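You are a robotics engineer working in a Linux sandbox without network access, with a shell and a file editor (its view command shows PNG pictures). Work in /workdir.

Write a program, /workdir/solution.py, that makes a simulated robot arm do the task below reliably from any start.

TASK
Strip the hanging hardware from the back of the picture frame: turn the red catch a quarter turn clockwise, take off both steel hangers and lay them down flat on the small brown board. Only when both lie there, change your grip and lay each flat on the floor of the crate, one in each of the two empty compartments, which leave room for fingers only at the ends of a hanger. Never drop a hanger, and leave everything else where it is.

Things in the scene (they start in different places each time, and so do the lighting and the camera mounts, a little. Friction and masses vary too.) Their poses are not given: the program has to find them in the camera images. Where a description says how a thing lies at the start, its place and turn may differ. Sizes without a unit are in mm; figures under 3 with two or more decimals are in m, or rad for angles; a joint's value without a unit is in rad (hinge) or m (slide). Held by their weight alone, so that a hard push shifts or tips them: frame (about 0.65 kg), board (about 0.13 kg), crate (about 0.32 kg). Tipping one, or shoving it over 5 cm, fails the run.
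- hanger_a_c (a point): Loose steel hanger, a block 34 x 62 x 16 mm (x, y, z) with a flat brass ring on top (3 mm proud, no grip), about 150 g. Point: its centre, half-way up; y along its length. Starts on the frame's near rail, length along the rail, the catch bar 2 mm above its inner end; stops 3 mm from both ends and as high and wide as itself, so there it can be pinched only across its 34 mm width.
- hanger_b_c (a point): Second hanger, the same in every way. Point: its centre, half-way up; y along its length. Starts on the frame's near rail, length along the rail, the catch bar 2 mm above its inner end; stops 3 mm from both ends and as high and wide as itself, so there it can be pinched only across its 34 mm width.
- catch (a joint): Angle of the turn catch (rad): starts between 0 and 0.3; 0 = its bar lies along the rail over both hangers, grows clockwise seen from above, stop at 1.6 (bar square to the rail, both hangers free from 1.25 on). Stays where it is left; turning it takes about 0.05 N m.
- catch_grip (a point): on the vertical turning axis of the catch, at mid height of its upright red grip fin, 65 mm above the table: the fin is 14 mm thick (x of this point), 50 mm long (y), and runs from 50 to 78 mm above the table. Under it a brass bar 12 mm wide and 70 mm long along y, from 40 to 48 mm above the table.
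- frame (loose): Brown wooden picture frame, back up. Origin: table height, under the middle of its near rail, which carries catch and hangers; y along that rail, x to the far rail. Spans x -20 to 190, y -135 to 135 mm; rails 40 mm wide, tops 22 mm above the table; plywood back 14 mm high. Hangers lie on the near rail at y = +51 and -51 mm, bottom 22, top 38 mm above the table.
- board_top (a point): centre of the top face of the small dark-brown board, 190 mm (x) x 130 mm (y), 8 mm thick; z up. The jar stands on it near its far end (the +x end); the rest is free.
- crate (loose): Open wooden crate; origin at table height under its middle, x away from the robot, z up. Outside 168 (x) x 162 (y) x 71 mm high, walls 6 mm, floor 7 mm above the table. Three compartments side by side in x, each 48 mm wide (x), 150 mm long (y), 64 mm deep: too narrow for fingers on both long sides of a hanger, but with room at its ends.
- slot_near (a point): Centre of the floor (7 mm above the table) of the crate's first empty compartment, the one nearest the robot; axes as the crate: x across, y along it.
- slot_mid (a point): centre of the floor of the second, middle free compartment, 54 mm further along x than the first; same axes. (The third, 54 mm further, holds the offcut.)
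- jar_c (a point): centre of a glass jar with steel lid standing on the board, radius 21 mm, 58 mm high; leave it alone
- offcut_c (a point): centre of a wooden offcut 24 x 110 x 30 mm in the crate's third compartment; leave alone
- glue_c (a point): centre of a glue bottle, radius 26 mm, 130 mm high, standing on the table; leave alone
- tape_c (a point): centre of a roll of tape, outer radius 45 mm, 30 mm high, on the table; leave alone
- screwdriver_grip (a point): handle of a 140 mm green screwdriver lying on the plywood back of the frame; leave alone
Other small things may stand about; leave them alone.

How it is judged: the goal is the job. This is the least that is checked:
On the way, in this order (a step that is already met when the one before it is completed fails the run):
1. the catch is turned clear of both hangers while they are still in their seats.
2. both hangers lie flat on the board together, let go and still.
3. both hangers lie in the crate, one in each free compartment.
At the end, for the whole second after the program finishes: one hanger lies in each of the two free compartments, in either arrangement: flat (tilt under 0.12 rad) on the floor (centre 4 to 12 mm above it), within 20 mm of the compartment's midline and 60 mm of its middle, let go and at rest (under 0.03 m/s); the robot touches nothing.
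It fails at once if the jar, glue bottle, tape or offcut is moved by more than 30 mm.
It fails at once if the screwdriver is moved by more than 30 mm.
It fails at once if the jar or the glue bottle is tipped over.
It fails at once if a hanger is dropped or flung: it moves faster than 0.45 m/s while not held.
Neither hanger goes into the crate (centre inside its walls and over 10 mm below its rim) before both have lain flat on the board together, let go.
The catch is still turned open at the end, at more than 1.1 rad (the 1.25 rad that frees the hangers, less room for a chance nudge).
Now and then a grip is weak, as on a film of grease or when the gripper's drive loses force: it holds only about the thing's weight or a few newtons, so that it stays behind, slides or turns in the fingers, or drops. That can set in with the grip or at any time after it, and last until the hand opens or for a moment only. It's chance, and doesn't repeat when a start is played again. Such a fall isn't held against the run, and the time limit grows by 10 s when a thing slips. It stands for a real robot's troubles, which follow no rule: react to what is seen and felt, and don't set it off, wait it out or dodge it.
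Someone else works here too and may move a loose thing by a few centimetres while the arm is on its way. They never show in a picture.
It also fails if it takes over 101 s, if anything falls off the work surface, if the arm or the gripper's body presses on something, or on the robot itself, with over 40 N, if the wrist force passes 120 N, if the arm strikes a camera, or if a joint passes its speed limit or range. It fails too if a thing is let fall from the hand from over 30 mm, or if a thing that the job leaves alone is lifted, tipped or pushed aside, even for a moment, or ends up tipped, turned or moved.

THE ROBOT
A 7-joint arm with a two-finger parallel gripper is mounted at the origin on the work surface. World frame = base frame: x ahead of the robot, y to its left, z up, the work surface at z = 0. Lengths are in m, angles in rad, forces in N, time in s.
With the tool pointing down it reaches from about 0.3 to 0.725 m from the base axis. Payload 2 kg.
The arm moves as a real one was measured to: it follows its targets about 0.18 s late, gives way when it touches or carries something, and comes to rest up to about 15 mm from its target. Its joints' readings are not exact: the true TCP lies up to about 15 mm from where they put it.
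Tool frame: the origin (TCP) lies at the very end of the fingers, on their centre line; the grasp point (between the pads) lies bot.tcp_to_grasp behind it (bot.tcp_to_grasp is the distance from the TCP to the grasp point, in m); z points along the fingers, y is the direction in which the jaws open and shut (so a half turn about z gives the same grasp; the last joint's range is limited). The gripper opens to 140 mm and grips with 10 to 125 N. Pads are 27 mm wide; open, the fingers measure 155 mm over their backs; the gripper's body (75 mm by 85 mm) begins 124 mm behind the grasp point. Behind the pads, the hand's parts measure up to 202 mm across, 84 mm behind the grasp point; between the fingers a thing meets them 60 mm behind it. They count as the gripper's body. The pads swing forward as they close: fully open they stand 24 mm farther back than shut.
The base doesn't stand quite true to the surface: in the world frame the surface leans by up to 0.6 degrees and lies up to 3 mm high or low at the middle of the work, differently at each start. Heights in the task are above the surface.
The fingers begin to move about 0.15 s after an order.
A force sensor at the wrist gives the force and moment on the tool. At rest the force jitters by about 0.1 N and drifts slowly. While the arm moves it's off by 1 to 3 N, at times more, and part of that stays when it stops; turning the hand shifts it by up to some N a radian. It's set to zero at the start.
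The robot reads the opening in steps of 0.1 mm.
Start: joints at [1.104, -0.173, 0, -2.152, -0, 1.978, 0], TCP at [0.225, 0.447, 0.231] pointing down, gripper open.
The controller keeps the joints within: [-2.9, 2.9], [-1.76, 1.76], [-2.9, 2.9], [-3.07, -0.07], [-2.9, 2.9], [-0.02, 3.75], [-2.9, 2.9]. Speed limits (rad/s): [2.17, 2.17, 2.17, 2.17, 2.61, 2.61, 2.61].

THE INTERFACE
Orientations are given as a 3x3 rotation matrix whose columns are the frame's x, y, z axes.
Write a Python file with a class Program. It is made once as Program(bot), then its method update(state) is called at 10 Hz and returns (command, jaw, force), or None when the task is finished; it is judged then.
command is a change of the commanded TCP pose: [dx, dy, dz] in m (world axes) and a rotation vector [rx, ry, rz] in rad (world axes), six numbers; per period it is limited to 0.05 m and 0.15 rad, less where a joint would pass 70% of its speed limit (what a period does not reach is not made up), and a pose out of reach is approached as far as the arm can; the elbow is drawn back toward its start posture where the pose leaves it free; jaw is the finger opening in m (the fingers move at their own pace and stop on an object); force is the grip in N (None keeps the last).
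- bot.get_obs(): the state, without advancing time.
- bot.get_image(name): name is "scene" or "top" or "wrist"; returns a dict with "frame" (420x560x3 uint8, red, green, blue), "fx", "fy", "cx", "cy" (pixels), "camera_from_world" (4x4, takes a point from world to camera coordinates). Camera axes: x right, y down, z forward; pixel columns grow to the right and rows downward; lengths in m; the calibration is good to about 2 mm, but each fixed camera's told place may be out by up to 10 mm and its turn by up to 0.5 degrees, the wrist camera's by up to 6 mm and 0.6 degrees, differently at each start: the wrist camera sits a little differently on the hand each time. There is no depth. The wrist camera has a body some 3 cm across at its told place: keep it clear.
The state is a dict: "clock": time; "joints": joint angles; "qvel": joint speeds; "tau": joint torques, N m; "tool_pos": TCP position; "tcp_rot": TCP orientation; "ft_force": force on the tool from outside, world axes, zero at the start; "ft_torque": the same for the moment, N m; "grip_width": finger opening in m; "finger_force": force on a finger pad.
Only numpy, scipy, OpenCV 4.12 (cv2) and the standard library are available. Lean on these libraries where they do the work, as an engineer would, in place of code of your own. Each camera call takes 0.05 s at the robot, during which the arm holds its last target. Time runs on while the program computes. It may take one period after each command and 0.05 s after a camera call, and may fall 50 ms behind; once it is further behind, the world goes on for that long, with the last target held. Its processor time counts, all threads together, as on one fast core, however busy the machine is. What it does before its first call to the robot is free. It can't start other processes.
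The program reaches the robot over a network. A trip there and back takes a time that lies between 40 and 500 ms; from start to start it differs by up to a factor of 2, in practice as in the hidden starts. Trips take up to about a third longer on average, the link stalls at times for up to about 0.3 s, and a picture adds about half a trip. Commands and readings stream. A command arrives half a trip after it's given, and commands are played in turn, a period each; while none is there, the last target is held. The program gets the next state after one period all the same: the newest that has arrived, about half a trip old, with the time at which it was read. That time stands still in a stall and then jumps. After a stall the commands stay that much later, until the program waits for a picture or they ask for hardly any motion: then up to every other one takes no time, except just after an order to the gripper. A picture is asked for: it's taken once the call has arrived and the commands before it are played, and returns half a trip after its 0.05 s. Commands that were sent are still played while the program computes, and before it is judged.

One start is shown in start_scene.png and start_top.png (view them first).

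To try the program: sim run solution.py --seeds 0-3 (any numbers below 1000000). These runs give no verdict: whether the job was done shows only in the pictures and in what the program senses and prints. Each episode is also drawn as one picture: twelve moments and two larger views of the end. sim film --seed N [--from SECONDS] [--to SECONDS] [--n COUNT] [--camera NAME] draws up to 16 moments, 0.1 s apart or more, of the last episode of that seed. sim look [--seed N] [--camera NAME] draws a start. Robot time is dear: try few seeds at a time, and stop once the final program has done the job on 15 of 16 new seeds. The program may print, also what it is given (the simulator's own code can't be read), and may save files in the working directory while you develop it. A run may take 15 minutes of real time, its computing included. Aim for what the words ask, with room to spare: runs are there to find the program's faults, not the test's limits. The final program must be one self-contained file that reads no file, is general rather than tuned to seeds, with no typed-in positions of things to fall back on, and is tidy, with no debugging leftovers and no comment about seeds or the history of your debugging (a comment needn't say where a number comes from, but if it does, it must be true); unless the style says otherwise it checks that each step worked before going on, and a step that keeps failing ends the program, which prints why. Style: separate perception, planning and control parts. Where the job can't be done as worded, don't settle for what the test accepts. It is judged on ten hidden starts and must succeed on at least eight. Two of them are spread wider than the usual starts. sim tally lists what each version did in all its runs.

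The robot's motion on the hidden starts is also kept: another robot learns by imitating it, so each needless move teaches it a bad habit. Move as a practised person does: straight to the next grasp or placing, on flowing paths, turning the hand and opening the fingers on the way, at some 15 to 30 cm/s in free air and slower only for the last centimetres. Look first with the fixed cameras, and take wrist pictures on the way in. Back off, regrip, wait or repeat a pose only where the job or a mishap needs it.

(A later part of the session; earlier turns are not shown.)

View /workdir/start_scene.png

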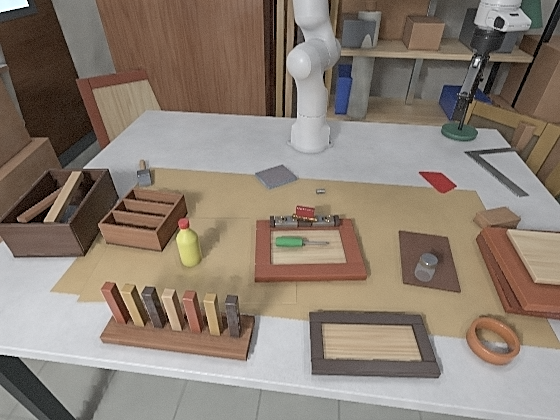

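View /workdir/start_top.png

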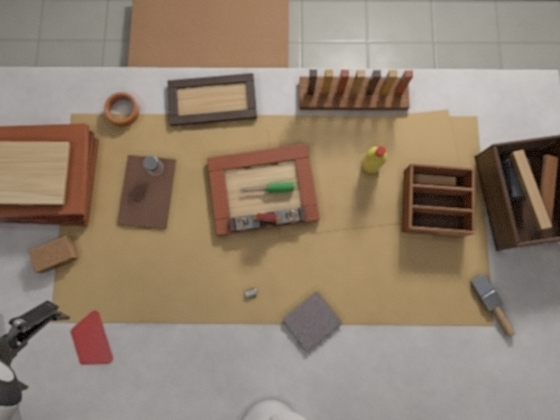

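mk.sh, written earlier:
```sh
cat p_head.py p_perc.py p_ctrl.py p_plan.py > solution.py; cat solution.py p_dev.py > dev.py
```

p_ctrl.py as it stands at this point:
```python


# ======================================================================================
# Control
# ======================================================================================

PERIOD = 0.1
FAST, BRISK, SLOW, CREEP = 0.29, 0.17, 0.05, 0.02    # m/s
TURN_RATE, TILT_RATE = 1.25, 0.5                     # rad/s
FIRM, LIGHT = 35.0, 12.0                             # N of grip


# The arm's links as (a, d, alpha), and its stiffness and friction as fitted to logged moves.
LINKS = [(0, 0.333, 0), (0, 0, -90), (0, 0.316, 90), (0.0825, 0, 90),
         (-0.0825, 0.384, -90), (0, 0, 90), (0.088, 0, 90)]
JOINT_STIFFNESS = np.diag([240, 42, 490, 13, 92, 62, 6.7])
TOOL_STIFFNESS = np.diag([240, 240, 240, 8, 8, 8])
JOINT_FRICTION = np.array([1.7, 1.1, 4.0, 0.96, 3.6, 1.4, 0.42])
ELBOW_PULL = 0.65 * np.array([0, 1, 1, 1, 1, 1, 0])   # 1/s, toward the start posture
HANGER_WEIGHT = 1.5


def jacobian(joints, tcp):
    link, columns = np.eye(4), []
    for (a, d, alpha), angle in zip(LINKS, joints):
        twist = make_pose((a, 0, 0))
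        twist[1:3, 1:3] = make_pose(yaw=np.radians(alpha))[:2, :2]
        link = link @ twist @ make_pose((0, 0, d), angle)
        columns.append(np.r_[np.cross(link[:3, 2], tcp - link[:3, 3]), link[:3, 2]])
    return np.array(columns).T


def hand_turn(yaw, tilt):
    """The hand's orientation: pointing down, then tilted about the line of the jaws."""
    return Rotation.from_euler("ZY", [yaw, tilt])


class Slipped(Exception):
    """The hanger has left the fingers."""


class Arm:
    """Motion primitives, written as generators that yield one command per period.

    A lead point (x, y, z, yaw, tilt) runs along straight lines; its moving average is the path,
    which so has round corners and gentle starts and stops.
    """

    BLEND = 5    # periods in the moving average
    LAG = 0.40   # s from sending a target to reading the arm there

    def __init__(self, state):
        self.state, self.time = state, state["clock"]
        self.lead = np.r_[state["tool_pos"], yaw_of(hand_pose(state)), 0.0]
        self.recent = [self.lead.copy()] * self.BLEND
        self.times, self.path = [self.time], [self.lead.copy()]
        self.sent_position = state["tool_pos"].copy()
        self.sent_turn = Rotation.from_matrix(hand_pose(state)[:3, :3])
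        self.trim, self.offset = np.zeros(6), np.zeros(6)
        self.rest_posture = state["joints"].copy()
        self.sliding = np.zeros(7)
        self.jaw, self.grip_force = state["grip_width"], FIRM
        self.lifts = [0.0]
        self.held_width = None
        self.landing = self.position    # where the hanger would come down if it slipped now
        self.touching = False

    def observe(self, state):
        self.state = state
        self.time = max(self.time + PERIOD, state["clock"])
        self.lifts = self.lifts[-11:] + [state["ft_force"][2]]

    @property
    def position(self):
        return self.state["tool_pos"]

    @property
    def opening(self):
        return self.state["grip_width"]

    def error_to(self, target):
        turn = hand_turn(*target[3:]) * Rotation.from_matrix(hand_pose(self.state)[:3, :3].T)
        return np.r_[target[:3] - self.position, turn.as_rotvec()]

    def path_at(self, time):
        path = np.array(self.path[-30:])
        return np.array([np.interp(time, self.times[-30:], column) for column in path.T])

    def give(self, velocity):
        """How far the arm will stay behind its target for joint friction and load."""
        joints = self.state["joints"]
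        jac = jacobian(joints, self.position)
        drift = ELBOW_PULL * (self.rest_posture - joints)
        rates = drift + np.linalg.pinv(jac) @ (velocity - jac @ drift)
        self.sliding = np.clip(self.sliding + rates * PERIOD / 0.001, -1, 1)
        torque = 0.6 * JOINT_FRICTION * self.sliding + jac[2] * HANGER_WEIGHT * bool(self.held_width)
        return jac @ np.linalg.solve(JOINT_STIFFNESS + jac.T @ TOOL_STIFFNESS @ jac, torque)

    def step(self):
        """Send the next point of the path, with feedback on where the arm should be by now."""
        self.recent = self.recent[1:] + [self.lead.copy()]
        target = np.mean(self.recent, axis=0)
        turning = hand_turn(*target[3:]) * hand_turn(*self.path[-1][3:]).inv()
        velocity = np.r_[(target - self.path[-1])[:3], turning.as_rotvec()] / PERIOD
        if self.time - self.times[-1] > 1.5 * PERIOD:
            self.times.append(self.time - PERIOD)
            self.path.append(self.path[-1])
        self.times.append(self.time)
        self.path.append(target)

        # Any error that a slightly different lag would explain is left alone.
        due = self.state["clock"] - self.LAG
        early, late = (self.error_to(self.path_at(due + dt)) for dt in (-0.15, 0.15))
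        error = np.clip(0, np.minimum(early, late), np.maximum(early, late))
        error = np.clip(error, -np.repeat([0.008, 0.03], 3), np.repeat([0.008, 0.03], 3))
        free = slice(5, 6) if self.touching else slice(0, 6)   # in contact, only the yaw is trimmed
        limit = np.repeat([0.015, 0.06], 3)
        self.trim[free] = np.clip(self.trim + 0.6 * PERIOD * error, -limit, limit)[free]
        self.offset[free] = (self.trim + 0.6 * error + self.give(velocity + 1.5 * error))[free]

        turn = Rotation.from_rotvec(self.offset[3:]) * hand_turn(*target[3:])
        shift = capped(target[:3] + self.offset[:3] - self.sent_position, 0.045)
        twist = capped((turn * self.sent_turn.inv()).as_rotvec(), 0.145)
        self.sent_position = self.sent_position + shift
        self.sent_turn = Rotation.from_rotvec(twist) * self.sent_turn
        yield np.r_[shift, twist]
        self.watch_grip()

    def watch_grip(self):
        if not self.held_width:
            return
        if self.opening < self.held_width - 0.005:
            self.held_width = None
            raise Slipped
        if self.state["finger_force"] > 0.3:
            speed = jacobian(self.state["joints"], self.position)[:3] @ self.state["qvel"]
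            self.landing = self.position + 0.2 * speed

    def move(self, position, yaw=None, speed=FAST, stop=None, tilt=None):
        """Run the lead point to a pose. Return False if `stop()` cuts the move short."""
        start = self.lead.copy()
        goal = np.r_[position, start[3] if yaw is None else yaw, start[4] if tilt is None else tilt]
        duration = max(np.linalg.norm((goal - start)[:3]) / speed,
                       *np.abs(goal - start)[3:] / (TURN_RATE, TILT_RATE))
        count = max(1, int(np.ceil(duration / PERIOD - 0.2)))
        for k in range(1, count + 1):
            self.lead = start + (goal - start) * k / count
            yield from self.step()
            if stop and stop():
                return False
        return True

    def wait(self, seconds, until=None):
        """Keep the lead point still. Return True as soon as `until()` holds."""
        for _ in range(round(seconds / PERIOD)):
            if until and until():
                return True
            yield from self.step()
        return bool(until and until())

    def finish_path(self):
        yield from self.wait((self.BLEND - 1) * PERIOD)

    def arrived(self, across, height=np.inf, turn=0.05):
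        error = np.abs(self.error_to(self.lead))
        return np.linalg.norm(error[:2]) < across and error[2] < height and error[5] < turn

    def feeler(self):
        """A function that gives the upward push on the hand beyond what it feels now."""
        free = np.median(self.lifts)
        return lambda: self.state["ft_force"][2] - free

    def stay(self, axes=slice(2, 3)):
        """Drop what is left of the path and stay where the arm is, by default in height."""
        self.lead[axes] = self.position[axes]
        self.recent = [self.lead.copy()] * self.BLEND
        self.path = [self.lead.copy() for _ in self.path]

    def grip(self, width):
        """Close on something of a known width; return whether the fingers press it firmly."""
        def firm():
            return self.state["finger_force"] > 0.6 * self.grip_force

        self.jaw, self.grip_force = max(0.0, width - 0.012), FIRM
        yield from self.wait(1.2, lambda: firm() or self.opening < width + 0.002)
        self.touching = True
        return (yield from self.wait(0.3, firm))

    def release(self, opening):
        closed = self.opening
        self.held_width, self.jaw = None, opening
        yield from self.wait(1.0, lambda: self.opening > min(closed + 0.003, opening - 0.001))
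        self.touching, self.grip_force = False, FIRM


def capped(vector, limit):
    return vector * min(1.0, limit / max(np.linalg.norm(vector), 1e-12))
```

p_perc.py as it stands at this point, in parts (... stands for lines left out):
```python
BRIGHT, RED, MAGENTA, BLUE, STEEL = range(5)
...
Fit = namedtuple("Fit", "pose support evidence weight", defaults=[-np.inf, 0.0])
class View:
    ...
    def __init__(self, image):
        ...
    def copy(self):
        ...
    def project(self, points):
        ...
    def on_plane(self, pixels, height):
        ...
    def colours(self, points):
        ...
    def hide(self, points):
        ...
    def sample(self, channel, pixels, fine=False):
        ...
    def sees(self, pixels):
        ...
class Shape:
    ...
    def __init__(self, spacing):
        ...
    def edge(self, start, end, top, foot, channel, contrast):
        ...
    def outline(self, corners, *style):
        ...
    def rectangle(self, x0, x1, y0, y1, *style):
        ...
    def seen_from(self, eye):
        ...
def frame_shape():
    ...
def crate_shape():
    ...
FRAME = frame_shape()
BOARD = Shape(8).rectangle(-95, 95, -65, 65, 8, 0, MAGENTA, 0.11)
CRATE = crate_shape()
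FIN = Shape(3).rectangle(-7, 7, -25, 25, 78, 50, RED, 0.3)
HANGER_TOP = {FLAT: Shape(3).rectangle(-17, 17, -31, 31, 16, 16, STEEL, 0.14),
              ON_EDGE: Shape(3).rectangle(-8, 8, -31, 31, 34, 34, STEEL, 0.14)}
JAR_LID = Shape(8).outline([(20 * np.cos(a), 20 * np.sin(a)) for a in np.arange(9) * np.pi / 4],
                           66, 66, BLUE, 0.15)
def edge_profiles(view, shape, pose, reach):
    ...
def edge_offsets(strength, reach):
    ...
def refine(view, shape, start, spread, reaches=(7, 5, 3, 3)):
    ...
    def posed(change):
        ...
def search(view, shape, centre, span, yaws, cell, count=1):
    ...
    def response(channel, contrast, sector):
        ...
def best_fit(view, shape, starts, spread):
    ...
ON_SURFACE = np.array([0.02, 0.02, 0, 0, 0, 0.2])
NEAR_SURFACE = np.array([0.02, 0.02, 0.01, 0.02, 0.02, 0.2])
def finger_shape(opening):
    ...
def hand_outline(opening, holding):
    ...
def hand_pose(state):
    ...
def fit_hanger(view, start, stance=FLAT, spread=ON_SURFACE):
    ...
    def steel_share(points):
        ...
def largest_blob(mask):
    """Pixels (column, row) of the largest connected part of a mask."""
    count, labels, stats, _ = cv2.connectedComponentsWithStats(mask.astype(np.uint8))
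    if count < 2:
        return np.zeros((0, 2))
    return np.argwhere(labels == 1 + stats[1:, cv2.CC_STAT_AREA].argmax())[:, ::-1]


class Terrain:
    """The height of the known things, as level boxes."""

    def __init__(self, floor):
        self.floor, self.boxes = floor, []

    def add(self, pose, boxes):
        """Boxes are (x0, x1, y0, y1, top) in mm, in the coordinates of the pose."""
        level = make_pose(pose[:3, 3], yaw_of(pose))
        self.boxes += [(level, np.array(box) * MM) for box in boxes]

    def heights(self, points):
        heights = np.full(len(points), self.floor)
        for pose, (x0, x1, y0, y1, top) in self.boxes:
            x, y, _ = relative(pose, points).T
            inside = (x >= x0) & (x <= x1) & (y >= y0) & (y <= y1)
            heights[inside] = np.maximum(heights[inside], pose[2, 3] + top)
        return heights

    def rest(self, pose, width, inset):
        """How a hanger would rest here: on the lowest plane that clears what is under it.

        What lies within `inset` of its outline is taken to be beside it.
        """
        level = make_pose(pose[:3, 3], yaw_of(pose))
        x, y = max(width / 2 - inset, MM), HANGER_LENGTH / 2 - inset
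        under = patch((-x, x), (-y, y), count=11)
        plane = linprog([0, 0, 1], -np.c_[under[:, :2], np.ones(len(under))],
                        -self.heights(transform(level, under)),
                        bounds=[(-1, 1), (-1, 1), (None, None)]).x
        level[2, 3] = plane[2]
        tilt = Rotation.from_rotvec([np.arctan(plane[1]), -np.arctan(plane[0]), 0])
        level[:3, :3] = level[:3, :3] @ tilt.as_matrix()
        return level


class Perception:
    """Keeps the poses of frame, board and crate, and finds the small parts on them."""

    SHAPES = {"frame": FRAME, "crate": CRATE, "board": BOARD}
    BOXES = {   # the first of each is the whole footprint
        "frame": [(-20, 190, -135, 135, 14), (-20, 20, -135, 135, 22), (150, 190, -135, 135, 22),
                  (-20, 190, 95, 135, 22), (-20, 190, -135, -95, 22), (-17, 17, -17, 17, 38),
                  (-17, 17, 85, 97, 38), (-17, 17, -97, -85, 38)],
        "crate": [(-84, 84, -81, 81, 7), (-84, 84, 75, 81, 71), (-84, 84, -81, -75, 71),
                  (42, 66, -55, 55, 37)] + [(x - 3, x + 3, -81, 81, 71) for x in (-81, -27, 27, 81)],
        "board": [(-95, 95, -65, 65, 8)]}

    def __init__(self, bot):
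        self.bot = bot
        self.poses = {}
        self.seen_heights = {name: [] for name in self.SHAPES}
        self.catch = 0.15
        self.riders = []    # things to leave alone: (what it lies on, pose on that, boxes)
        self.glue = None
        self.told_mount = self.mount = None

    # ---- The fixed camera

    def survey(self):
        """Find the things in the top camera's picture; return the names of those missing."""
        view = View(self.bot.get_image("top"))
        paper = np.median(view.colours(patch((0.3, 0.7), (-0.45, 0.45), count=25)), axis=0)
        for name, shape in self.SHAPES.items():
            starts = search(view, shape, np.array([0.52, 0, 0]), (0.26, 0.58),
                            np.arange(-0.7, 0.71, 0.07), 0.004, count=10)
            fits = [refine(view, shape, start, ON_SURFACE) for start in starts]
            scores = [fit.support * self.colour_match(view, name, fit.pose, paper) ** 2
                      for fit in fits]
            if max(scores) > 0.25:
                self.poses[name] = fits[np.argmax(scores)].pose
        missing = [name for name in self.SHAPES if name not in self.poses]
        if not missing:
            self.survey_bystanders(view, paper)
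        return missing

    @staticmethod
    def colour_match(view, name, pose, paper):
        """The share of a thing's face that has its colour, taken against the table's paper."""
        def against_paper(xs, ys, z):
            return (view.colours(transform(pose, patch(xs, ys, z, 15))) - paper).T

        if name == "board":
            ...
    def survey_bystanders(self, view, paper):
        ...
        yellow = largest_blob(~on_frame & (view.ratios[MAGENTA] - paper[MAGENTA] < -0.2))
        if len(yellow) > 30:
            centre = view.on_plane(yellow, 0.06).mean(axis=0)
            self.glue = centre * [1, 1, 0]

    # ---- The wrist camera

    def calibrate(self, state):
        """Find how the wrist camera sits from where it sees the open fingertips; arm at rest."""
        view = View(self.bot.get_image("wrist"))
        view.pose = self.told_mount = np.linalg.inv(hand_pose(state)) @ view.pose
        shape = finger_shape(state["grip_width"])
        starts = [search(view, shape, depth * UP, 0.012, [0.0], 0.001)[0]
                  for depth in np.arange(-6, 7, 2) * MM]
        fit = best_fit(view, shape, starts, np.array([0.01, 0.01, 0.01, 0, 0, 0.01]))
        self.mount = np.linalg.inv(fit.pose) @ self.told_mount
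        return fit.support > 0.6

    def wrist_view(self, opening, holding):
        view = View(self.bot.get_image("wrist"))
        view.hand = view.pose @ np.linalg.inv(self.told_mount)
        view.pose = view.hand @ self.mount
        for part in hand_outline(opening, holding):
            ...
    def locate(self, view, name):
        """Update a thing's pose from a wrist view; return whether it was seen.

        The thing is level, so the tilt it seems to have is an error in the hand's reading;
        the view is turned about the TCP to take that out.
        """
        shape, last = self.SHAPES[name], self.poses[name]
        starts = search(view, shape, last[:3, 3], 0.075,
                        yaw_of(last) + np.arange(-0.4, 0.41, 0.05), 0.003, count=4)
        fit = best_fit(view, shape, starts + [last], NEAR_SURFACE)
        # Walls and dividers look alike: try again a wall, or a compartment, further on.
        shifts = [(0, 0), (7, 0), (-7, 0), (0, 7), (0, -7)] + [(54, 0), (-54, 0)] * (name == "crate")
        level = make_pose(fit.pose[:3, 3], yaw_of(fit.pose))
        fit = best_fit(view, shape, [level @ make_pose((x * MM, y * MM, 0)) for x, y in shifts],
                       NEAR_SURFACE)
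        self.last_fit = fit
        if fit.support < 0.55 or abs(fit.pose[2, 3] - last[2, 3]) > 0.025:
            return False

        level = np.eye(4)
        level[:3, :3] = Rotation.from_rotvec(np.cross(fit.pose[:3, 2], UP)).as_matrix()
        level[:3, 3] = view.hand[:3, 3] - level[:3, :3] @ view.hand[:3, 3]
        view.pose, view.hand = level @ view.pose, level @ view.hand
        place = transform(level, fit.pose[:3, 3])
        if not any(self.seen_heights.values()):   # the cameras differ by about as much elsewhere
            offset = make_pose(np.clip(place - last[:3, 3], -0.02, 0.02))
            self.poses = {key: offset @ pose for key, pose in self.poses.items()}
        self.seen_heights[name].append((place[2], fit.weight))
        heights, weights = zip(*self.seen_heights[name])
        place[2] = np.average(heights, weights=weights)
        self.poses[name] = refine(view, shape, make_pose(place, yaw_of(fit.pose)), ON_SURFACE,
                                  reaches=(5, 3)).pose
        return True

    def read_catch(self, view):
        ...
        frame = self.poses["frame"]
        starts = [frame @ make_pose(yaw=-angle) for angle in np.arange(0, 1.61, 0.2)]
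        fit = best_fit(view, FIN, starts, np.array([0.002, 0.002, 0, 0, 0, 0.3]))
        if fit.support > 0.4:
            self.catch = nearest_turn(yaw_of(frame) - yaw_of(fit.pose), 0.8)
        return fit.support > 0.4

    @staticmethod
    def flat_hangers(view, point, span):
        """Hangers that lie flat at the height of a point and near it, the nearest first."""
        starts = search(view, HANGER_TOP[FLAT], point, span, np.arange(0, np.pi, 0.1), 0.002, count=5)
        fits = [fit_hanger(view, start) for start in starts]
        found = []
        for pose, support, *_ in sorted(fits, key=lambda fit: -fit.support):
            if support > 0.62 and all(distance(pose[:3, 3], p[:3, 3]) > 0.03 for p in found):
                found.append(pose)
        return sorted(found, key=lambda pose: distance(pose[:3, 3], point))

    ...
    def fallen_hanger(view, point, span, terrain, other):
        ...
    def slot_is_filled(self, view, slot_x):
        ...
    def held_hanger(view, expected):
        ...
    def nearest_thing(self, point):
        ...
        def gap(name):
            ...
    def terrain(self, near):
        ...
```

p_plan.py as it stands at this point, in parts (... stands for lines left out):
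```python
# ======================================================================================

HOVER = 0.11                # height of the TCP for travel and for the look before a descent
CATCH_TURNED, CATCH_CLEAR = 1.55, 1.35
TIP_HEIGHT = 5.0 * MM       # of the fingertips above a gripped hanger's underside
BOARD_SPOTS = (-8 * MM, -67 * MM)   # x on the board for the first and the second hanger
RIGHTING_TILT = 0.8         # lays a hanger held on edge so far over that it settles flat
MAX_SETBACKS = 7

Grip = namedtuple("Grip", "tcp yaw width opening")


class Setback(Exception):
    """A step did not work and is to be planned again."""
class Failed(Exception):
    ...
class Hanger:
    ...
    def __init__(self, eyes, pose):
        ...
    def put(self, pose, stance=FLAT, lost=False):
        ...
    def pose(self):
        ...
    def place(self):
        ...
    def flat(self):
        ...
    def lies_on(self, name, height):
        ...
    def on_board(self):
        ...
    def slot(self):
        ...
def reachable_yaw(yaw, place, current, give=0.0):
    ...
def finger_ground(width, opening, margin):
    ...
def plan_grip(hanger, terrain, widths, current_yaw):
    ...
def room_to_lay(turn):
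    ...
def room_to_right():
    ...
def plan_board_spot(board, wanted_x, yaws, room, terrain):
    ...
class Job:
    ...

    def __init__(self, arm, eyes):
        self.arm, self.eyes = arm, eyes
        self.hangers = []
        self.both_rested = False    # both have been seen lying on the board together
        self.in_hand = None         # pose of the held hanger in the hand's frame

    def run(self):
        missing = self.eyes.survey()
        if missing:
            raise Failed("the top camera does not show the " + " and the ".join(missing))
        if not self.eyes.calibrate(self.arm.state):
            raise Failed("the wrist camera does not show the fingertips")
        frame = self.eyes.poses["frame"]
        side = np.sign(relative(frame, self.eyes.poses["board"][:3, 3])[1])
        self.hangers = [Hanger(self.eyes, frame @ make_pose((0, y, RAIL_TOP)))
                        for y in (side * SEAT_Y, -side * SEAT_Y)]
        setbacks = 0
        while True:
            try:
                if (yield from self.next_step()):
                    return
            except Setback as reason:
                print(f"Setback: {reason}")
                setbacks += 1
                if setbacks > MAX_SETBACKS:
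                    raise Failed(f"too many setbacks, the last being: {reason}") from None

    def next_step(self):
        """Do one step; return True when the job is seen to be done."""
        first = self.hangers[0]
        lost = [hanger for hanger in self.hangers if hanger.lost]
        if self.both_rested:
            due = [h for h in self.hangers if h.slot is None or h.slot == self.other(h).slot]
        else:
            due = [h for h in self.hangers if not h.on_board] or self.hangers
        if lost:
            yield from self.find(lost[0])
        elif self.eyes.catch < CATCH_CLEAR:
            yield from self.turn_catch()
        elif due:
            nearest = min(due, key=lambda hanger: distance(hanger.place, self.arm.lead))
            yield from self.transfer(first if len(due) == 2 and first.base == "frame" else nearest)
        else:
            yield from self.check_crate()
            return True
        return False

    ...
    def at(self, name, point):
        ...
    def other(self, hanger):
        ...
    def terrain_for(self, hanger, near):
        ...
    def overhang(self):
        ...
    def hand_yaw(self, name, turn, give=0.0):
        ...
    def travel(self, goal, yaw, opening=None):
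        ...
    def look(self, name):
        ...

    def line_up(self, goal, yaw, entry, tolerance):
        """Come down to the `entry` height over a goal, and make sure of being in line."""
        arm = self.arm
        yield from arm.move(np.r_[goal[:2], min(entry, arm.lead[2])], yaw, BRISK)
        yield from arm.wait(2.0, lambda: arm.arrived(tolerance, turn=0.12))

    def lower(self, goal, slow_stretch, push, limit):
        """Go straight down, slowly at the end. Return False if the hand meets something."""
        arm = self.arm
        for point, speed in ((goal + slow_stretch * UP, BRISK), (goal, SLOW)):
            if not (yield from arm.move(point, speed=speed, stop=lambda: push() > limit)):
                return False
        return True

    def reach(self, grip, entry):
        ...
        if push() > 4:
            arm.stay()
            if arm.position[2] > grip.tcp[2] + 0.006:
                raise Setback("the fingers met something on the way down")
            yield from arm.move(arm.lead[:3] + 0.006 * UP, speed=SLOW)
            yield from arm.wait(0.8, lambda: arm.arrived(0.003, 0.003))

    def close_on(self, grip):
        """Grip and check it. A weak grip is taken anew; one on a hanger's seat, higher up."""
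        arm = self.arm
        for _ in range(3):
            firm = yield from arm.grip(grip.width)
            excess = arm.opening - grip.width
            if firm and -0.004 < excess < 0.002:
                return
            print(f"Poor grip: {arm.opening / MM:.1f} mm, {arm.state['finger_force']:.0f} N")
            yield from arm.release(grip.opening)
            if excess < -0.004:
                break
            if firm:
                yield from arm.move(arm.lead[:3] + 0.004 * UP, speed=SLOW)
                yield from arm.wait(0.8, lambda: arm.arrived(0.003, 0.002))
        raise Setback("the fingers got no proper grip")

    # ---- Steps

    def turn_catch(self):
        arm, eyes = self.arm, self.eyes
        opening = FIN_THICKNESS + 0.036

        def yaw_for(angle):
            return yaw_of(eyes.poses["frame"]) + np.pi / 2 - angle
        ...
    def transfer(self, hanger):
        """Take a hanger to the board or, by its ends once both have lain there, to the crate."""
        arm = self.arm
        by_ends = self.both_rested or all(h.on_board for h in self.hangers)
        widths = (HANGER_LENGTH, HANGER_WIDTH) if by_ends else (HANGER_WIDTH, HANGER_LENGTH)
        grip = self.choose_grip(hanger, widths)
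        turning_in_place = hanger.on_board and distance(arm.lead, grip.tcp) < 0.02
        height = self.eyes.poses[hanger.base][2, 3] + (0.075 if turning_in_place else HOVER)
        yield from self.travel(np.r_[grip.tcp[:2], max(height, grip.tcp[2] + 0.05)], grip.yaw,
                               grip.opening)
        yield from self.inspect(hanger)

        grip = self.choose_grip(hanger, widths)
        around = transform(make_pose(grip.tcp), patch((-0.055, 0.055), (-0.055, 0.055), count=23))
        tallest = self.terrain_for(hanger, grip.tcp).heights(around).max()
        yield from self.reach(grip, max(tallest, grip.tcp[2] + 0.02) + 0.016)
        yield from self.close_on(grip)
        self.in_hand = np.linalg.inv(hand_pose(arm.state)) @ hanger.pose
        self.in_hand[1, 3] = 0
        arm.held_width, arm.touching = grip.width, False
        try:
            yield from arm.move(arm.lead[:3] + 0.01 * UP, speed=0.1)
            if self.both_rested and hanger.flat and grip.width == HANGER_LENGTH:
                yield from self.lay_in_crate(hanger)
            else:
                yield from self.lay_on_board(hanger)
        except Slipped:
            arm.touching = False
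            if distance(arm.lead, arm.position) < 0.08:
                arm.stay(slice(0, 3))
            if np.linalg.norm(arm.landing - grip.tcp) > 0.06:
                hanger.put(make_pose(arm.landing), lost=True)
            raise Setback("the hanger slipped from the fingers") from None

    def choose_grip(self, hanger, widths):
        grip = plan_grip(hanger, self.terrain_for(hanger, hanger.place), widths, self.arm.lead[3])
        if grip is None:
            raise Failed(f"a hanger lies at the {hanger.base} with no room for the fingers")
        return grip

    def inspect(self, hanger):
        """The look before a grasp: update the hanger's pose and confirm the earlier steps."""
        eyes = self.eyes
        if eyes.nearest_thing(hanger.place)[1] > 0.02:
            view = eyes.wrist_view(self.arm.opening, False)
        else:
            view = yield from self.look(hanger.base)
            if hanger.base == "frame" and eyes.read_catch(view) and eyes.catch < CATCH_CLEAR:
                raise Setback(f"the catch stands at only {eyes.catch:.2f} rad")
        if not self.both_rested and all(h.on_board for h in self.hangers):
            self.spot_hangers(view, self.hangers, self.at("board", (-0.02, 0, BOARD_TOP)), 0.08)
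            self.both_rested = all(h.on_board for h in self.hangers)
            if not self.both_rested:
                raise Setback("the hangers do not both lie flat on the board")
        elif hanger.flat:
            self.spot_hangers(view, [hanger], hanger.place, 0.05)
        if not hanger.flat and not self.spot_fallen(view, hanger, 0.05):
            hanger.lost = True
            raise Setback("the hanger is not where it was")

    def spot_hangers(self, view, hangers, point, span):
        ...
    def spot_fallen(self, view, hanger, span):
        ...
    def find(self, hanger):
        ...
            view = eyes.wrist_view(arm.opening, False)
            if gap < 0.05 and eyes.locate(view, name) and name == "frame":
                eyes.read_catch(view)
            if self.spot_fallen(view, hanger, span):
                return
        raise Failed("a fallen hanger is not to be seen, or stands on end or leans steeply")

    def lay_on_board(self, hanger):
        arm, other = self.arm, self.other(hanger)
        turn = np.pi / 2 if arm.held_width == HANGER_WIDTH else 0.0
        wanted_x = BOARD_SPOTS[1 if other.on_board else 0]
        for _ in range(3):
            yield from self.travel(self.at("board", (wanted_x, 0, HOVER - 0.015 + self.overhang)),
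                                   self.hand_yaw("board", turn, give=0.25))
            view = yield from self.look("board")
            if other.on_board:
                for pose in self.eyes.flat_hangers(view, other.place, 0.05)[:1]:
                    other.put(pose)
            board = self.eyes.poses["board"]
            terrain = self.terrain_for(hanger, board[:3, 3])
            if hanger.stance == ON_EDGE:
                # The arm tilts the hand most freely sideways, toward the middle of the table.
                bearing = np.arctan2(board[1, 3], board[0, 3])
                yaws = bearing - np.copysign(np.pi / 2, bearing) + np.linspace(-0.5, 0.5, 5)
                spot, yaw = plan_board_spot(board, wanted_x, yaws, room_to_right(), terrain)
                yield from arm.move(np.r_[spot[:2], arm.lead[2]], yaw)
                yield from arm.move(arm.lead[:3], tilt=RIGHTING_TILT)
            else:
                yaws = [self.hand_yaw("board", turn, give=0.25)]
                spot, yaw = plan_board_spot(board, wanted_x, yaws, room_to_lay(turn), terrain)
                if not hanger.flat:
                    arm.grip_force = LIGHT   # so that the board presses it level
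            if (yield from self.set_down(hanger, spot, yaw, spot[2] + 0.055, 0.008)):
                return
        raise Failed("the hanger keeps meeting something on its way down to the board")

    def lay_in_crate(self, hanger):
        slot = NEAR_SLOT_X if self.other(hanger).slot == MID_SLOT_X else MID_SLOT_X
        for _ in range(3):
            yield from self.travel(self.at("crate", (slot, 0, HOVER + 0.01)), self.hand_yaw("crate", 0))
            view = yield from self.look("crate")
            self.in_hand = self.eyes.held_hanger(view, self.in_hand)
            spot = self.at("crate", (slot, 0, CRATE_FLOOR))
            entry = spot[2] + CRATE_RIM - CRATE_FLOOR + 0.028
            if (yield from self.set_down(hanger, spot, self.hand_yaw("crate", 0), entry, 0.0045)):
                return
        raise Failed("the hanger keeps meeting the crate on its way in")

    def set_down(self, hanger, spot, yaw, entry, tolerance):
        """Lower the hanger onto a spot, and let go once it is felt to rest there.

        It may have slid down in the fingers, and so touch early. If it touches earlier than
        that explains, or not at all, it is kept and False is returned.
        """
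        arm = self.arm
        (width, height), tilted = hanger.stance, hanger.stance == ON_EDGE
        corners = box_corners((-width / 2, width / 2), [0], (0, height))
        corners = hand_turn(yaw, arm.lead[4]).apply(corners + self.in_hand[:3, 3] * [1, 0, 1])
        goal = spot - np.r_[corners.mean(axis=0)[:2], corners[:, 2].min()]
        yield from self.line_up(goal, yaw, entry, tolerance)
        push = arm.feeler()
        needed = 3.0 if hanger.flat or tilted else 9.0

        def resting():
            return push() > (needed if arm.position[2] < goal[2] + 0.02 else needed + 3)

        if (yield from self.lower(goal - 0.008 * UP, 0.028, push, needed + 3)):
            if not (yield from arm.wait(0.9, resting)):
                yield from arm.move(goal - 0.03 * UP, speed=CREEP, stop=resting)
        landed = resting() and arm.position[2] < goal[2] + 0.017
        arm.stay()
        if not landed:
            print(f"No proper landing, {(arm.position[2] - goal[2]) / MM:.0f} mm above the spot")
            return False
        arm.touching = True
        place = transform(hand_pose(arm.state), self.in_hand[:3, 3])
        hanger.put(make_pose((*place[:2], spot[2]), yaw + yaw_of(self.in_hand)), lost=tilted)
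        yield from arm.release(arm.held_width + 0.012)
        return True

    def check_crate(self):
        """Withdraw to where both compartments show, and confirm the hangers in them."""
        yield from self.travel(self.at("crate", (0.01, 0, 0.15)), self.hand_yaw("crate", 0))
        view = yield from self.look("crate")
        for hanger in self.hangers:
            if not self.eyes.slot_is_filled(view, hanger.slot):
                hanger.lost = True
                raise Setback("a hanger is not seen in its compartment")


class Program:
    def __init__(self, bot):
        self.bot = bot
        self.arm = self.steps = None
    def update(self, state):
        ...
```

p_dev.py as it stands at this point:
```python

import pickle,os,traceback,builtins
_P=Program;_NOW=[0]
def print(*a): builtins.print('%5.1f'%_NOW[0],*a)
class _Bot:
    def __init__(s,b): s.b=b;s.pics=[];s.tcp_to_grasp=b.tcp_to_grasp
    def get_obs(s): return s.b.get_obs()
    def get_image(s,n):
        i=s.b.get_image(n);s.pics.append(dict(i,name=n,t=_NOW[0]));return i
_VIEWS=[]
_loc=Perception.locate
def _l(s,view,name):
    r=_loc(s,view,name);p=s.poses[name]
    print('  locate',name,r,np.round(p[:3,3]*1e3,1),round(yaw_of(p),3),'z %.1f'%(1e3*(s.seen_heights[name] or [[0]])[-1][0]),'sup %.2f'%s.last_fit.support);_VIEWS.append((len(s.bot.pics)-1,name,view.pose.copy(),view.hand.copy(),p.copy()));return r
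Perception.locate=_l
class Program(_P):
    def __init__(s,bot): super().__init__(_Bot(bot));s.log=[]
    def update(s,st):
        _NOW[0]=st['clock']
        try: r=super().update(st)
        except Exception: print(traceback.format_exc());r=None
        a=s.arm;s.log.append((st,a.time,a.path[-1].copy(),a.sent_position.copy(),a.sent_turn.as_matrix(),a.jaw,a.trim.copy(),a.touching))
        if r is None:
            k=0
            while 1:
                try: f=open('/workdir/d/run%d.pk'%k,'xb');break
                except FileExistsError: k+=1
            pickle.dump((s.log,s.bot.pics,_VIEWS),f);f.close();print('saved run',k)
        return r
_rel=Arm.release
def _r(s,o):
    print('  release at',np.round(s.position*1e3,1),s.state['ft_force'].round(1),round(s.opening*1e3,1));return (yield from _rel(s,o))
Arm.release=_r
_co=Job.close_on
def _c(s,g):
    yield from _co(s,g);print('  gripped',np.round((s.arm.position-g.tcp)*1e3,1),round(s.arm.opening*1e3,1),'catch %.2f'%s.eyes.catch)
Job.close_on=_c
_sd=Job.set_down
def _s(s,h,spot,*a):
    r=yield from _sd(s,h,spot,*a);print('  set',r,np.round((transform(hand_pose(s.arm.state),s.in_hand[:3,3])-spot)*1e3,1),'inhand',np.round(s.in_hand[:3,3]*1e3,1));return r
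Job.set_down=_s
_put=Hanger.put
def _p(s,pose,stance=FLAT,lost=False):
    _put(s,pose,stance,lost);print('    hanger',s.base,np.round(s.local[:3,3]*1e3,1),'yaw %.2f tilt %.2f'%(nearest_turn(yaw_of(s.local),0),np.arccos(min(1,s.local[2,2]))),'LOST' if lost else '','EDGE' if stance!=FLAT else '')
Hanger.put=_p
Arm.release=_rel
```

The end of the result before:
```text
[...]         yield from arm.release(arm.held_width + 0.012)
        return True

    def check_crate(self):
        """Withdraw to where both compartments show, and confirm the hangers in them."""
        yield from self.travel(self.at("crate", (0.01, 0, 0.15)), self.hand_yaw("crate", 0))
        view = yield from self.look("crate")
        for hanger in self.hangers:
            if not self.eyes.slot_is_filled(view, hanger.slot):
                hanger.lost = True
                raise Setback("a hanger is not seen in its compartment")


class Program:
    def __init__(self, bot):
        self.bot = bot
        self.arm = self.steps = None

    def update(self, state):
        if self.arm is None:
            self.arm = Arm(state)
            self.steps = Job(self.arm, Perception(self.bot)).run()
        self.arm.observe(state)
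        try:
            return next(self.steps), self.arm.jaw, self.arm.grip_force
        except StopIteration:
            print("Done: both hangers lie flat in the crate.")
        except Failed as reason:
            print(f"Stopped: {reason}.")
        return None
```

```bash
cd /workdir; python3 - <<'E'
s=open('p_ctrl.py').read()
s=s.replace('''    @property
    def opening(self):''','''    @property
    def velocity(self):
        return jacobian(self.state["joints"], self.position)[:3] @ self.state["qvel"]

    @property
    def opening(self):''')
s=s.replace('''            speed = jacobian(self.state["joints"], self.position)[:3] @ self.state["qvel"]
            self.landing = self.position + 0.2 * speed
''','''            self.landing = self.position + 0.2 * self.velocity
''')
a=s.index("    def stay(");b=s.index("    def grip(")
s=s[:a]+'''    def brake(self):
        """Drop what is left of the path, and go no lower than the arm is now."""
        self.lead = self.path[-1].copy()
        self.lead[2] = max(self.lead[2], self.position[2])
        self.recent = [self.lead.copy()] * self.BLEND
        self.path = [self.lead.copy() for _ in self.path]

'''+s[b:]
open('p_ctrl.py','w').write(s)

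s=open('p_perc.py').read()
s=s.replace("        self.last_fit = fit\n","")
s=s.replace('''    @staticmethod
    def flat_hangers(view, point, span):''','''    def flat_hangers(self, view, point, span):''')
s=s.replace('''        found = []
        for pose, support, *_ in sorted(fits, key=lambda fit: -fit.support):
            if support > 0.62 and all(distance(pose[:3, 3], p[:3, 3]) > 0.03 for p in found):
                found.append(pose)
''','''        terrain, found = self.terrain(point), []
        for fit in sorted(fits, key=lambda fit: -fit.support):
            if fit.support < 0.62 or any(distance(fit.pose[:3, 3], p[:3, 3]) < 0.03 for p in found):
                continue
            rest = terrain.rest(fit.pose, HANGER_WIDTH, 0.008)
            if abs(rest[2, 3] - point[2]) < 0.003:
                found.append(fit.pose)
''')
a=s.index("    def calibrate(");b=s.index("        starts = [search(view, shape, depth")
s=s[:a]+'''    def calibrate(self, state):
        """Find how the wrist camera sits from where it sees the open fingertips.

        The arm must be at rest at the first call.
        """
        view = View(self.bot.get_image("wrist"))
        if self.told_mount is None:
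            self.told_mount = np.linalg.inv(hand_pose(state)) @ view.pose
        view.pose = self.told_mount
        shape = finger_shape(state["grip_width"])
'''+s[b:]
s=s.replace("        return fit.support > 0.6\n","        return fit.support > 0.65\n")
open('p_perc.py','w').write(s)

s=open('p_plan.py').read()
s=s.replace("MAX_SETBACKS = 7","MAX_SETBACKS, MAX_STEPS = 8, 24")
a=s.index("    def run(self):");b=s.index("    def next_step")
s=s[:a]+'''    def run(self):
        yield from self.get_bearings()
        setbacks = 0
        for _ in range(MAX_STEPS):
            try:
                if (yield from self.next_step()):
                    return
            except Setback as reason:
                print(f"Setback: {reason}.")
                setbacks += 1
                if setbacks > MAX_SETBACKS:
                    raise Failed(f"too many setbacks, the last being that {reason}") from None
        raise Failed("the hangers keep having to be moved again")

    def get_bearings(self):
        """Find the things, and the wrist camera's seat; for that, try a few backgrounds."""
        arm, eyes = self.arm, self.eyes
        missing = eyes.survey() and eyes.survey()
        if missing:
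            raise Failed("the top camera does not show the " + " and the ".join(missing))
        frame = eyes.poses["frame"]
        side = np.sign(relative(frame, eyes.poses["board"][:3, 3])[1])
        self.hangers = [Hanger(eyes, frame @ make_pose((0, y, RAIL_TOP)))
                        for y in (side * SEAT_Y, -side * SEAT_Y)]
        onward = capped((frame[:3, 3] - arm.position) * [1, 1, 0], 0.09)
        for _ in range(3):
            if eyes.calibrate(arm.state):
                return
            yield from arm.move(arm.lead[:3] + onward)
            yield from arm.finish_path()
        raise Failed("the wrist camera does not show the fingertips")

'''+s[b:]
a=s.index("    def lower(");b=s.index("    def close_on")
s=s[:a]+'''    def lower(self, goal, slow_stretch, stop):
        """Go straight down, slowly at the end. Return False if `stop()` cuts it short."""
        for point, speed in ((goal + slow_stretch * UP, BRISK), (goal, SLOW)):
            if not (yield from self.arm.move(point, speed=speed, stop=stop)):
                return False
        return True

    def reach(self, grip, entry):
        """Bring the open fingers around something."""
        arm = self.arm
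        arm.jaw = grip.opening
        yield from self.line_up(grip.tcp, grip.yaw, entry, 0.4 * (grip.opening - grip.width))
        push = arm.feeler()
        if (yield from self.lower(grip.tcp, 0.016, lambda: push() > 6)):
            yield from arm.wait(1.5, lambda: push() > 5 or arm.arrived(0.003, 0.003))
        if push() > 5:
            arm.brake()
            if arm.position[2] > grip.tcp[2] + 0.006:
                raise Setback("the fingers met something on the way down")
            yield from arm.move(arm.lead[:3] + 0.006 * UP, speed=SLOW)
            yield from arm.wait(0.8, lambda: arm.arrived(0.003, 0.003))

'''+s[b:]
s=s.replace('''            arm.touching = False
            if distance(arm.lead, arm.position) < 0.08:
                arm.stay(slice(0, 3))
''','''            arm.brake()
''')
a=s.index("        grip = self.choose_grip(hanger, widths)\n        turning");b=s.index("        around = transform(")
s=s[:a]+'''        terrain = self.terrain_for(hanger, hanger.place)
        grip = (plan_grip(hanger, terrain, widths, arm.lead[3])
                or Grip(hanger.place, arm.lead[3], widths[0], widths[0] + 0.022))
        turning_in_place = hanger.on_board and distance(arm.lead, grip.tcp) < 0.02
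        height = terrain.floor + (0.075 if turning_in_place else HOVER)
        yield from self.travel(np.r_[grip.tcp[:2], max(height, grip.tcp[2] + 0.05)], grip.yaw,
                               grip.opening)
        yield from self.inspect(hanger)

        terrain = self.terrain_for(hanger, hanger.place)
        grip = plan_grip(hanger, terrain, widths, arm.lead[3])
        if grip is None:
            hanger.lost = True
            raise Setback(f"a hanger lies at the {hanger.base} with no room for the fingers")
'''+s[b:]
s=s.replace("tallest = self.terrain_for(hanger, grip.tcp).heights(around).max()\n        yield from self.reach(grip, max(tallest, grip.tcp[2] + 0.02) + 0.016)","yield from self.reach(grip, max(terrain.heights(around).max(), grip.tcp[2] + 0.02) + 0.016)")
a=s.index("    def choose_grip");b=s.index("    def inspect");s=s[:a]+s[b:]
s=s.replace('''                if not hanger.flat:
                    arm.grip_force = LIGHT   # so that the board presses it level
''','')
a=s.index("    def set_down");b=s.index("    def check_crate")
s=s[:a]+'''    def set_down(self, hanger, spot, yaw, entry, tolerance):
        """Lower the hanger onto a spot, and let go once it is felt to rest there.

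        It touches early if it has slid or turned in the fingers; it is then pressed level in a
        light grip. If it touches earlier still, or not at all, it is kept and False is returned.
        """
        arm = self.arm
        (width, height), righting = hanger.stance, hanger.stance == ON_EDGE
        corners = box_corners((-width / 2, width / 2), [0], (0, height))
        corners = hand_turn(yaw, arm.lead[4]).apply(corners + self.in_hand[:3, 3] * [1, 0, 1])
        goal = spot - np.r_[corners.mean(axis=0)[:2], corners[:, 2].min()]
        yield from self.line_up(goal, yaw, entry, tolerance)
        push = arm.feeler()

        def gap():
            return arm.position[2] - goal[2]

        def stopped(force=3.0):
            return push() > (force if gap() < 0.025 else 6.0) and abs(arm.velocity[2]) < 0.02

        if (yield from self.lower(goal - 0.008 * UP, 0.028, stopped)):
            if not (yield from arm.wait(0.9, stopped)):
                yield from arm.move(goal - 0.03 * UP, speed=CREEP, stop=stopped)
        if stopped() and 0.006 < gap() < 0.03 and not righting:
            arm.grip_force = LIGHT
            yield from arm.move(goal - 0.008 * UP, speed=SLOW)
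            yield from arm.wait(0.8, lambda: gap() < 0.002 and stopped())
            yield from arm.wait(0.5, stopped)
        landed = stopped() and gap() < 0.017
        arm.brake()
        if not landed:
            print(f"No proper landing, {gap() / MM:.0f} mm above the spot.")
            arm.grip_force = FIRM
            return False
        arm.touching = True
        place = transform(hand_pose(arm.state), self.in_hand[:3, 3])
        hanger.put(make_pose((*place[:2], spot[2]), yaw + yaw_of(self.in_hand)), lost=righting)
        yield from arm.release(arm.held_width + 0.012)
        return True

'''+s[b:]
s=s.replace('''        def stopped(force=3.0):
            return push() > (force if''','''        def stopped():
            return push() > (3.0 if''')
open('p_plan.py','w').write(s)
s=open('p_dev.py').read().replace(",'sup %.2f'%s.last_fit.support)",")");open('p_dev.py','w').write(s)
E
cat > p_inj.py <<'E'
import random
_rnd=random.Random(int.from_bytes(os.urandom(4),'little'))
def _shift(job,name):
    if distance(job.arm.lead,job.eyes.poses[name][:3,3])<.2 or _rnd.random()<.3:return
    a=_rnd.uniform(0,6.3);d=_rnd.uniform(.025,.045);y=_rnd.uniform(-.15,.15)
    job.eyes.poses[name]=job.eyes.poses[name]@make_pose((d*np.cos(a),d*np.sin(a),0),y);print('SHIFT',name,round(d*np.cos(a)*1e3),round(d*np.sin(a)*1e3),round(y,2))
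def _wrap(m,f):
    o=getattr(Job,m)
    def w(s,*a): _shift(s,f(*a));return (yield from o(s,*a))
    setattr(Job,m,w)
_wrap('turn_catch',lambda:'frame');_wrap('transfer',lambda h:h.base);_wrap('lay_on_board',lambda h:'board');_wrap('lay_in_crate',lambda h:'crate')
E
sh mk.sh; sim run inj.py --seeds 14-16 | grep -v "^ *0.0  "
```

```text
seed 14: ran (54.48 s, 0.17 s of it while the program computed)
  peaks (forces smoothed over 0.04 s; joint_speed as a share of its limit): {'wrist_N': 7.36, 'joint_speed': 0.52}
  printed:
      0.0 SHIFT frame -43 3 -0.14
      2.9   locate frame True [553.6  30.5  -2.3] 0.147 z -2.3
      5.6   gripped [ 0.4  0.  -1.3] 12.4 catch 0.05
      9.8   locate frame True [552.9  27.1  -2.5] 0.152 z -3.3
      9.8     hanger frame [ -0.1 -50.2  22. ] yaw 0.00 tilt 0.00  
     11.6 Poor grip: 36.5 mm, 34 N
     13.0   gripped [0.8 0.1 3.8] 32.0 catch 1.54
     13.1 SHIFT board 15 -34 -0.02
     15.5   locate board True [ 558.  -399.     1.3] -0.076 z 1.3
     18.0     hanger board [-5.8  0.7  8. ] yaw -0.00 tilt 0.00  
     18.3   set True [ 1.4  0.3 -1.8] inhand [ 0.   0.  -8.2]
     18.3 SHIFT frame 44 6 -0.09
     21.2   locate frame True [566.8  37.7  -2.9] 0.159 z -15.4
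     21.2     hanger frame [-10.1  44.8  22. ] yaw -0.01 tilt 0.00  
     24.0   gripped [1.4 0.2 0.9] 32.2 catch 1.54
     26.8   locate board True [ 559.8 -397.1    1.3] -0.074 z 1.7
     26.8     hanger board [-7.3  1.1  8. ] yaw 0.00 tilt 0.00  
     28.5     hanger board [-66.5   0.5   8. ] yaw -0.00 tilt 0.00  
     28.8   set True [ 0.6  0.5 -2.1] inhand [ 0.1  0.  -5.3]
     30.9   locate board True [ 560.3 -399.4    1.1] -0.065 z -0.2
     30.9     hanger board [-8.2  2.2  8. ] yaw 0.02 tilt 0.00  
     30.9     hanger board [-67.9   3.8   8. ] yaw 0.01 tilt 0.00  
     32.6   gripped [ 2.3 -2.   0.6] 60.2 catch 1.54
     32.7 SHIFT crate 31 -20 0.08
     36.3   locate crate True [571.6 318.5  -1.5] -0.027 z -1.5
     39.0     hanger crate [ 1.1 -0.2  7. ] yaw 0.01 tilt 0.00  
     39.3   set True [ 1.8  0.2 -0.2] inhand [-0.8  0.2 -2.2]
     43.0   locate board True [ 558.8 -401.1    0.7] -0.077 z 0.4
     43.0     hanger board [-6.7  2.5  8. ] yaw 0.01 tilt 0.00  
     45.0   gripped [ 0.8 -3.3  1.4] 60.2 catch 1.54
     45.1 SHIFT crate 4 -26 -0.01
     48.7   locate crate True [570.6 320.2  -1.8] -0.023 z -2.0
     51.1     hanger crate [-54.3   0.2   7. ] yaw 0.03 tilt 0.00  
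     51.4   set True [ 1.3  1.  -1.2] inhand [ 3.2  0.3 -3. ]
     52.9   locate crate True [571.3 319.1  -1.3] -0.027 z -0.5
     52.9 Done: both hangers lie flat in the crate.
     52.9 saved run 27
seed 15: ran (48.92 s, 0.16 s of it while the program computed)
  peaks (forces smoothed over 0.04 s; joint_speed as a share of its limit): {'wrist_N': 9.35, 'joint_speed': 0.47}
  printed:
      0.0 SHIFT frame -32 -5 0.07
      2.5   locate frame True [467.8  96.8  -2.5] -0.184 z -2.5
      5.0   gripped [-0.6  1.  -0.9] 12.3 catch 0.11
      9.2   locate frame True [469.5 100.7  -1.3] -0.178 z 0.8
      9.2     hanger frame [-0.7 50.  22. ] yaw 0.01 tilt 0.00  
     11.5   gripped [1.9 0.4 0.2] 32.2 catch 1.44
     13.2   locate board True [ 4.898e+02  3.525e+02 -2.000e-01] 0.191 z -0.2
     15.2     hanger board [-5.5  0.5  8. ] yaw 0.00 tilt 0.00  
     15.5   set True [2.2 0.9 0.4] inhand [-0.7  0.  -4.6]
     17.8   locate frame True [467.7  97.1  -1.2] -0.177 z -0.3
     17.8     hanger frame [ -0.8 -51.5  22. ] yaw 0.01 tilt 0.00  
     19.6   gripped [ 0.2 -0.4 -0.1] 32.0 catch 1.54
     21.7   locate board True [489.4 352.8   0.6] 0.187 z 3.5
     21.7     hanger board [-2.   0.1  8. ] yaw -0.00 tilt 0.00  
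     23.3     hanger board [-66.8  -0.    8. ] yaw 0.00 tilt 0.00  
     23.6   set True [1.5 1.1 0. ] inhand [ 0.4  0.  -4.3]
     25.7   locate board True [4.899e+02 3.507e+02 2.000e-01] 0.177 z -1.2
     25.7     hanger board [-2.6  1.3  8. ] yaw 0.00 tilt 0.00  
     25.7     hanger board [-63.8   3.2   8. ] yaw 0.01 tilt 0.00  
     27.4   gripped [ 0.2  2.1 -0.5] 60.2 catch 1.54
     27.5 SHIFT crate 10 -35 -0.1
     30.9   locate crate True [ 574.4 -232.2   -3.4] 0.193 z -3.4
     33.6     hanger crate [ 0.8 -0.4  7. ] yaw 0.02 tilt 0.00  
     33.9   set True [ 1.5 -0.3 -0.5] inhand [-1.5  0.4 -1.1]
     33.9 SHIFT board 17 -20 0.03
     37.0   locate board True [487.7 348.3  -0.8] 0.183 z -1.3
     37.0     hanger board [-1.5  1.3  8. ] yaw 0.00 tilt 0.00  
     39.6   gripped [ 2.6 -0.8  0.9] 60.3 catch 1.54
     39.7 SHIFT crate 19 37 -0.1
     42.8   locate crate True [ 576.1 -230.6   -3.4] 0.197 z -3.4
     45.5     hanger crate [-54.2  -1.3   7. ] yaw -0.01 tilt 0.00  
     45.8   set True [ 1.  -0.9 -2.2] inhand [-2.  -0.1 -2.6]
     47.3   locate crate True [ 576.  -232.    -3.1] 0.193 z -2.5
     47.3 Done: both hangers lie flat in the crate.
     47.3 saved run 25
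seed 16: ran (52.85 s, 0.21 s of it while the program computed)
  peaks (forces smoothed over 0.04 s; joint_speed as a share of its limit): {'wrist_N': 8.3, 'joint_speed': 0.54}
  printed:
      0.0 SHIFT frame -23 16 -0.11
      2.8   locate frame True [500.6  53.7   0.7] -0.057 z 0.7
      5.3   gripped [ 0.4  0.  -1.2] 12.4 catch 0.01
      9.5   locate frame True [499.9  53.4   1.1] -0.053 z 2.6
      9.5     hanger frame [ -1.3 -50.9  22. ] yaw 0.00 tilt 0.00  
     11.7   gripped [ 2.6 -0.9 -0.1] 32.2 catch 1.54
     11.7 SHIFT board -20 -40 0.06
     13.9   locate board True [ 508.5 -284.8    2.4] -0.08 z 2.4
     16.5     hanger board [-7.3 -0.4  8. ] yaw 0.00 tilt 0.00  
     16.9   set True [1.  0.1 0.2] inhand [ 0.7  0.  -4.2]
     16.9 SHIFT frame -1 38 -0.15
     19.6   locate frame True [500.1  56.3   1.1] -0.057 z 0.4
     19.6     hanger frame [-0.1 50.3 22. ] yaw -0.00 tilt 0.00  
     22.1   gripped [ 2.1  0.4 -0.8] 32.3 catch 1.54
     24.6   locate board True [ 513.4 -286.1    2.3] -0.076 z 1.9
     24.6     hanger board [-11.8   2.6   8. ] yaw 0.00 tilt 0.00  
     26.2     hanger board [-68.3   0.7   8. ] yaw 0.00 tilt 0.00  
     26.6   set True [ 0.1 -0.2  1. ] inhand [-0.6  0.  -3.6]
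     28.8   locate board True [ 515.7 -288.5    2.4] -0.07 z 2.6
     28.8     hanger board [-12.8   3.4   8. ] yaw 0.01 tilt 0.00  
     28.8     hanger board [-70.1   0.8   8. ] yaw 0.01 tilt 0.00  
     30.5   gripped [ 1.2 -3.1  0.8] 60.2 catch 1.54
     30.6 SHIFT crate 15 -29 -0.09
     33.7   locate crate True [432.9 308.9   1.8] -0.028 z 1.8
     36.6     hanger crate [0.7 0.9 7. ] yaw 0.01 tilt 0.00  
     37.0   set True [ 2.2  1.6 -1.7] inhand [ 1.6  0.4 -2.4]
     37.0 SHIFT board 37 23 0.06
     40.2   locate board True [ 515.8 -288.5    2.7] -0.085 z 3.1
     40.2     hanger board [-12.1   2.8   8. ] yaw 0.01 tilt 0.00  
     43.0   gripped [ 2.6 -0.2  0.6] 60.2 catch 1.54
     43.1 SHIFT crate -19 35 -0.12
     46.6   locate crate True [433.  306.4   1.3] -0.02 z -1.0
     49.4     hanger crate [-53.3   2.3   7. ] yaw 0.01 tilt 0.00  
     49.8   set True [ 1.9  1.4 -1.1] inhand [-0.9 -0.  -2.2]
     51.2   locate crate True [434.2 309.6   1.7] -0.03 z 2.2
     51.2 Done: both hangers lie flat in the crate.
     51.2 saved run 26
seed 14 drawn, picture: /workdir/pics/film_33_14.png
seed 15 drawn, picture: /workdir/pics/film_33_15.png
seed 16 drawn, picture: /workdir/pics/film_33_16.png
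3 run
```

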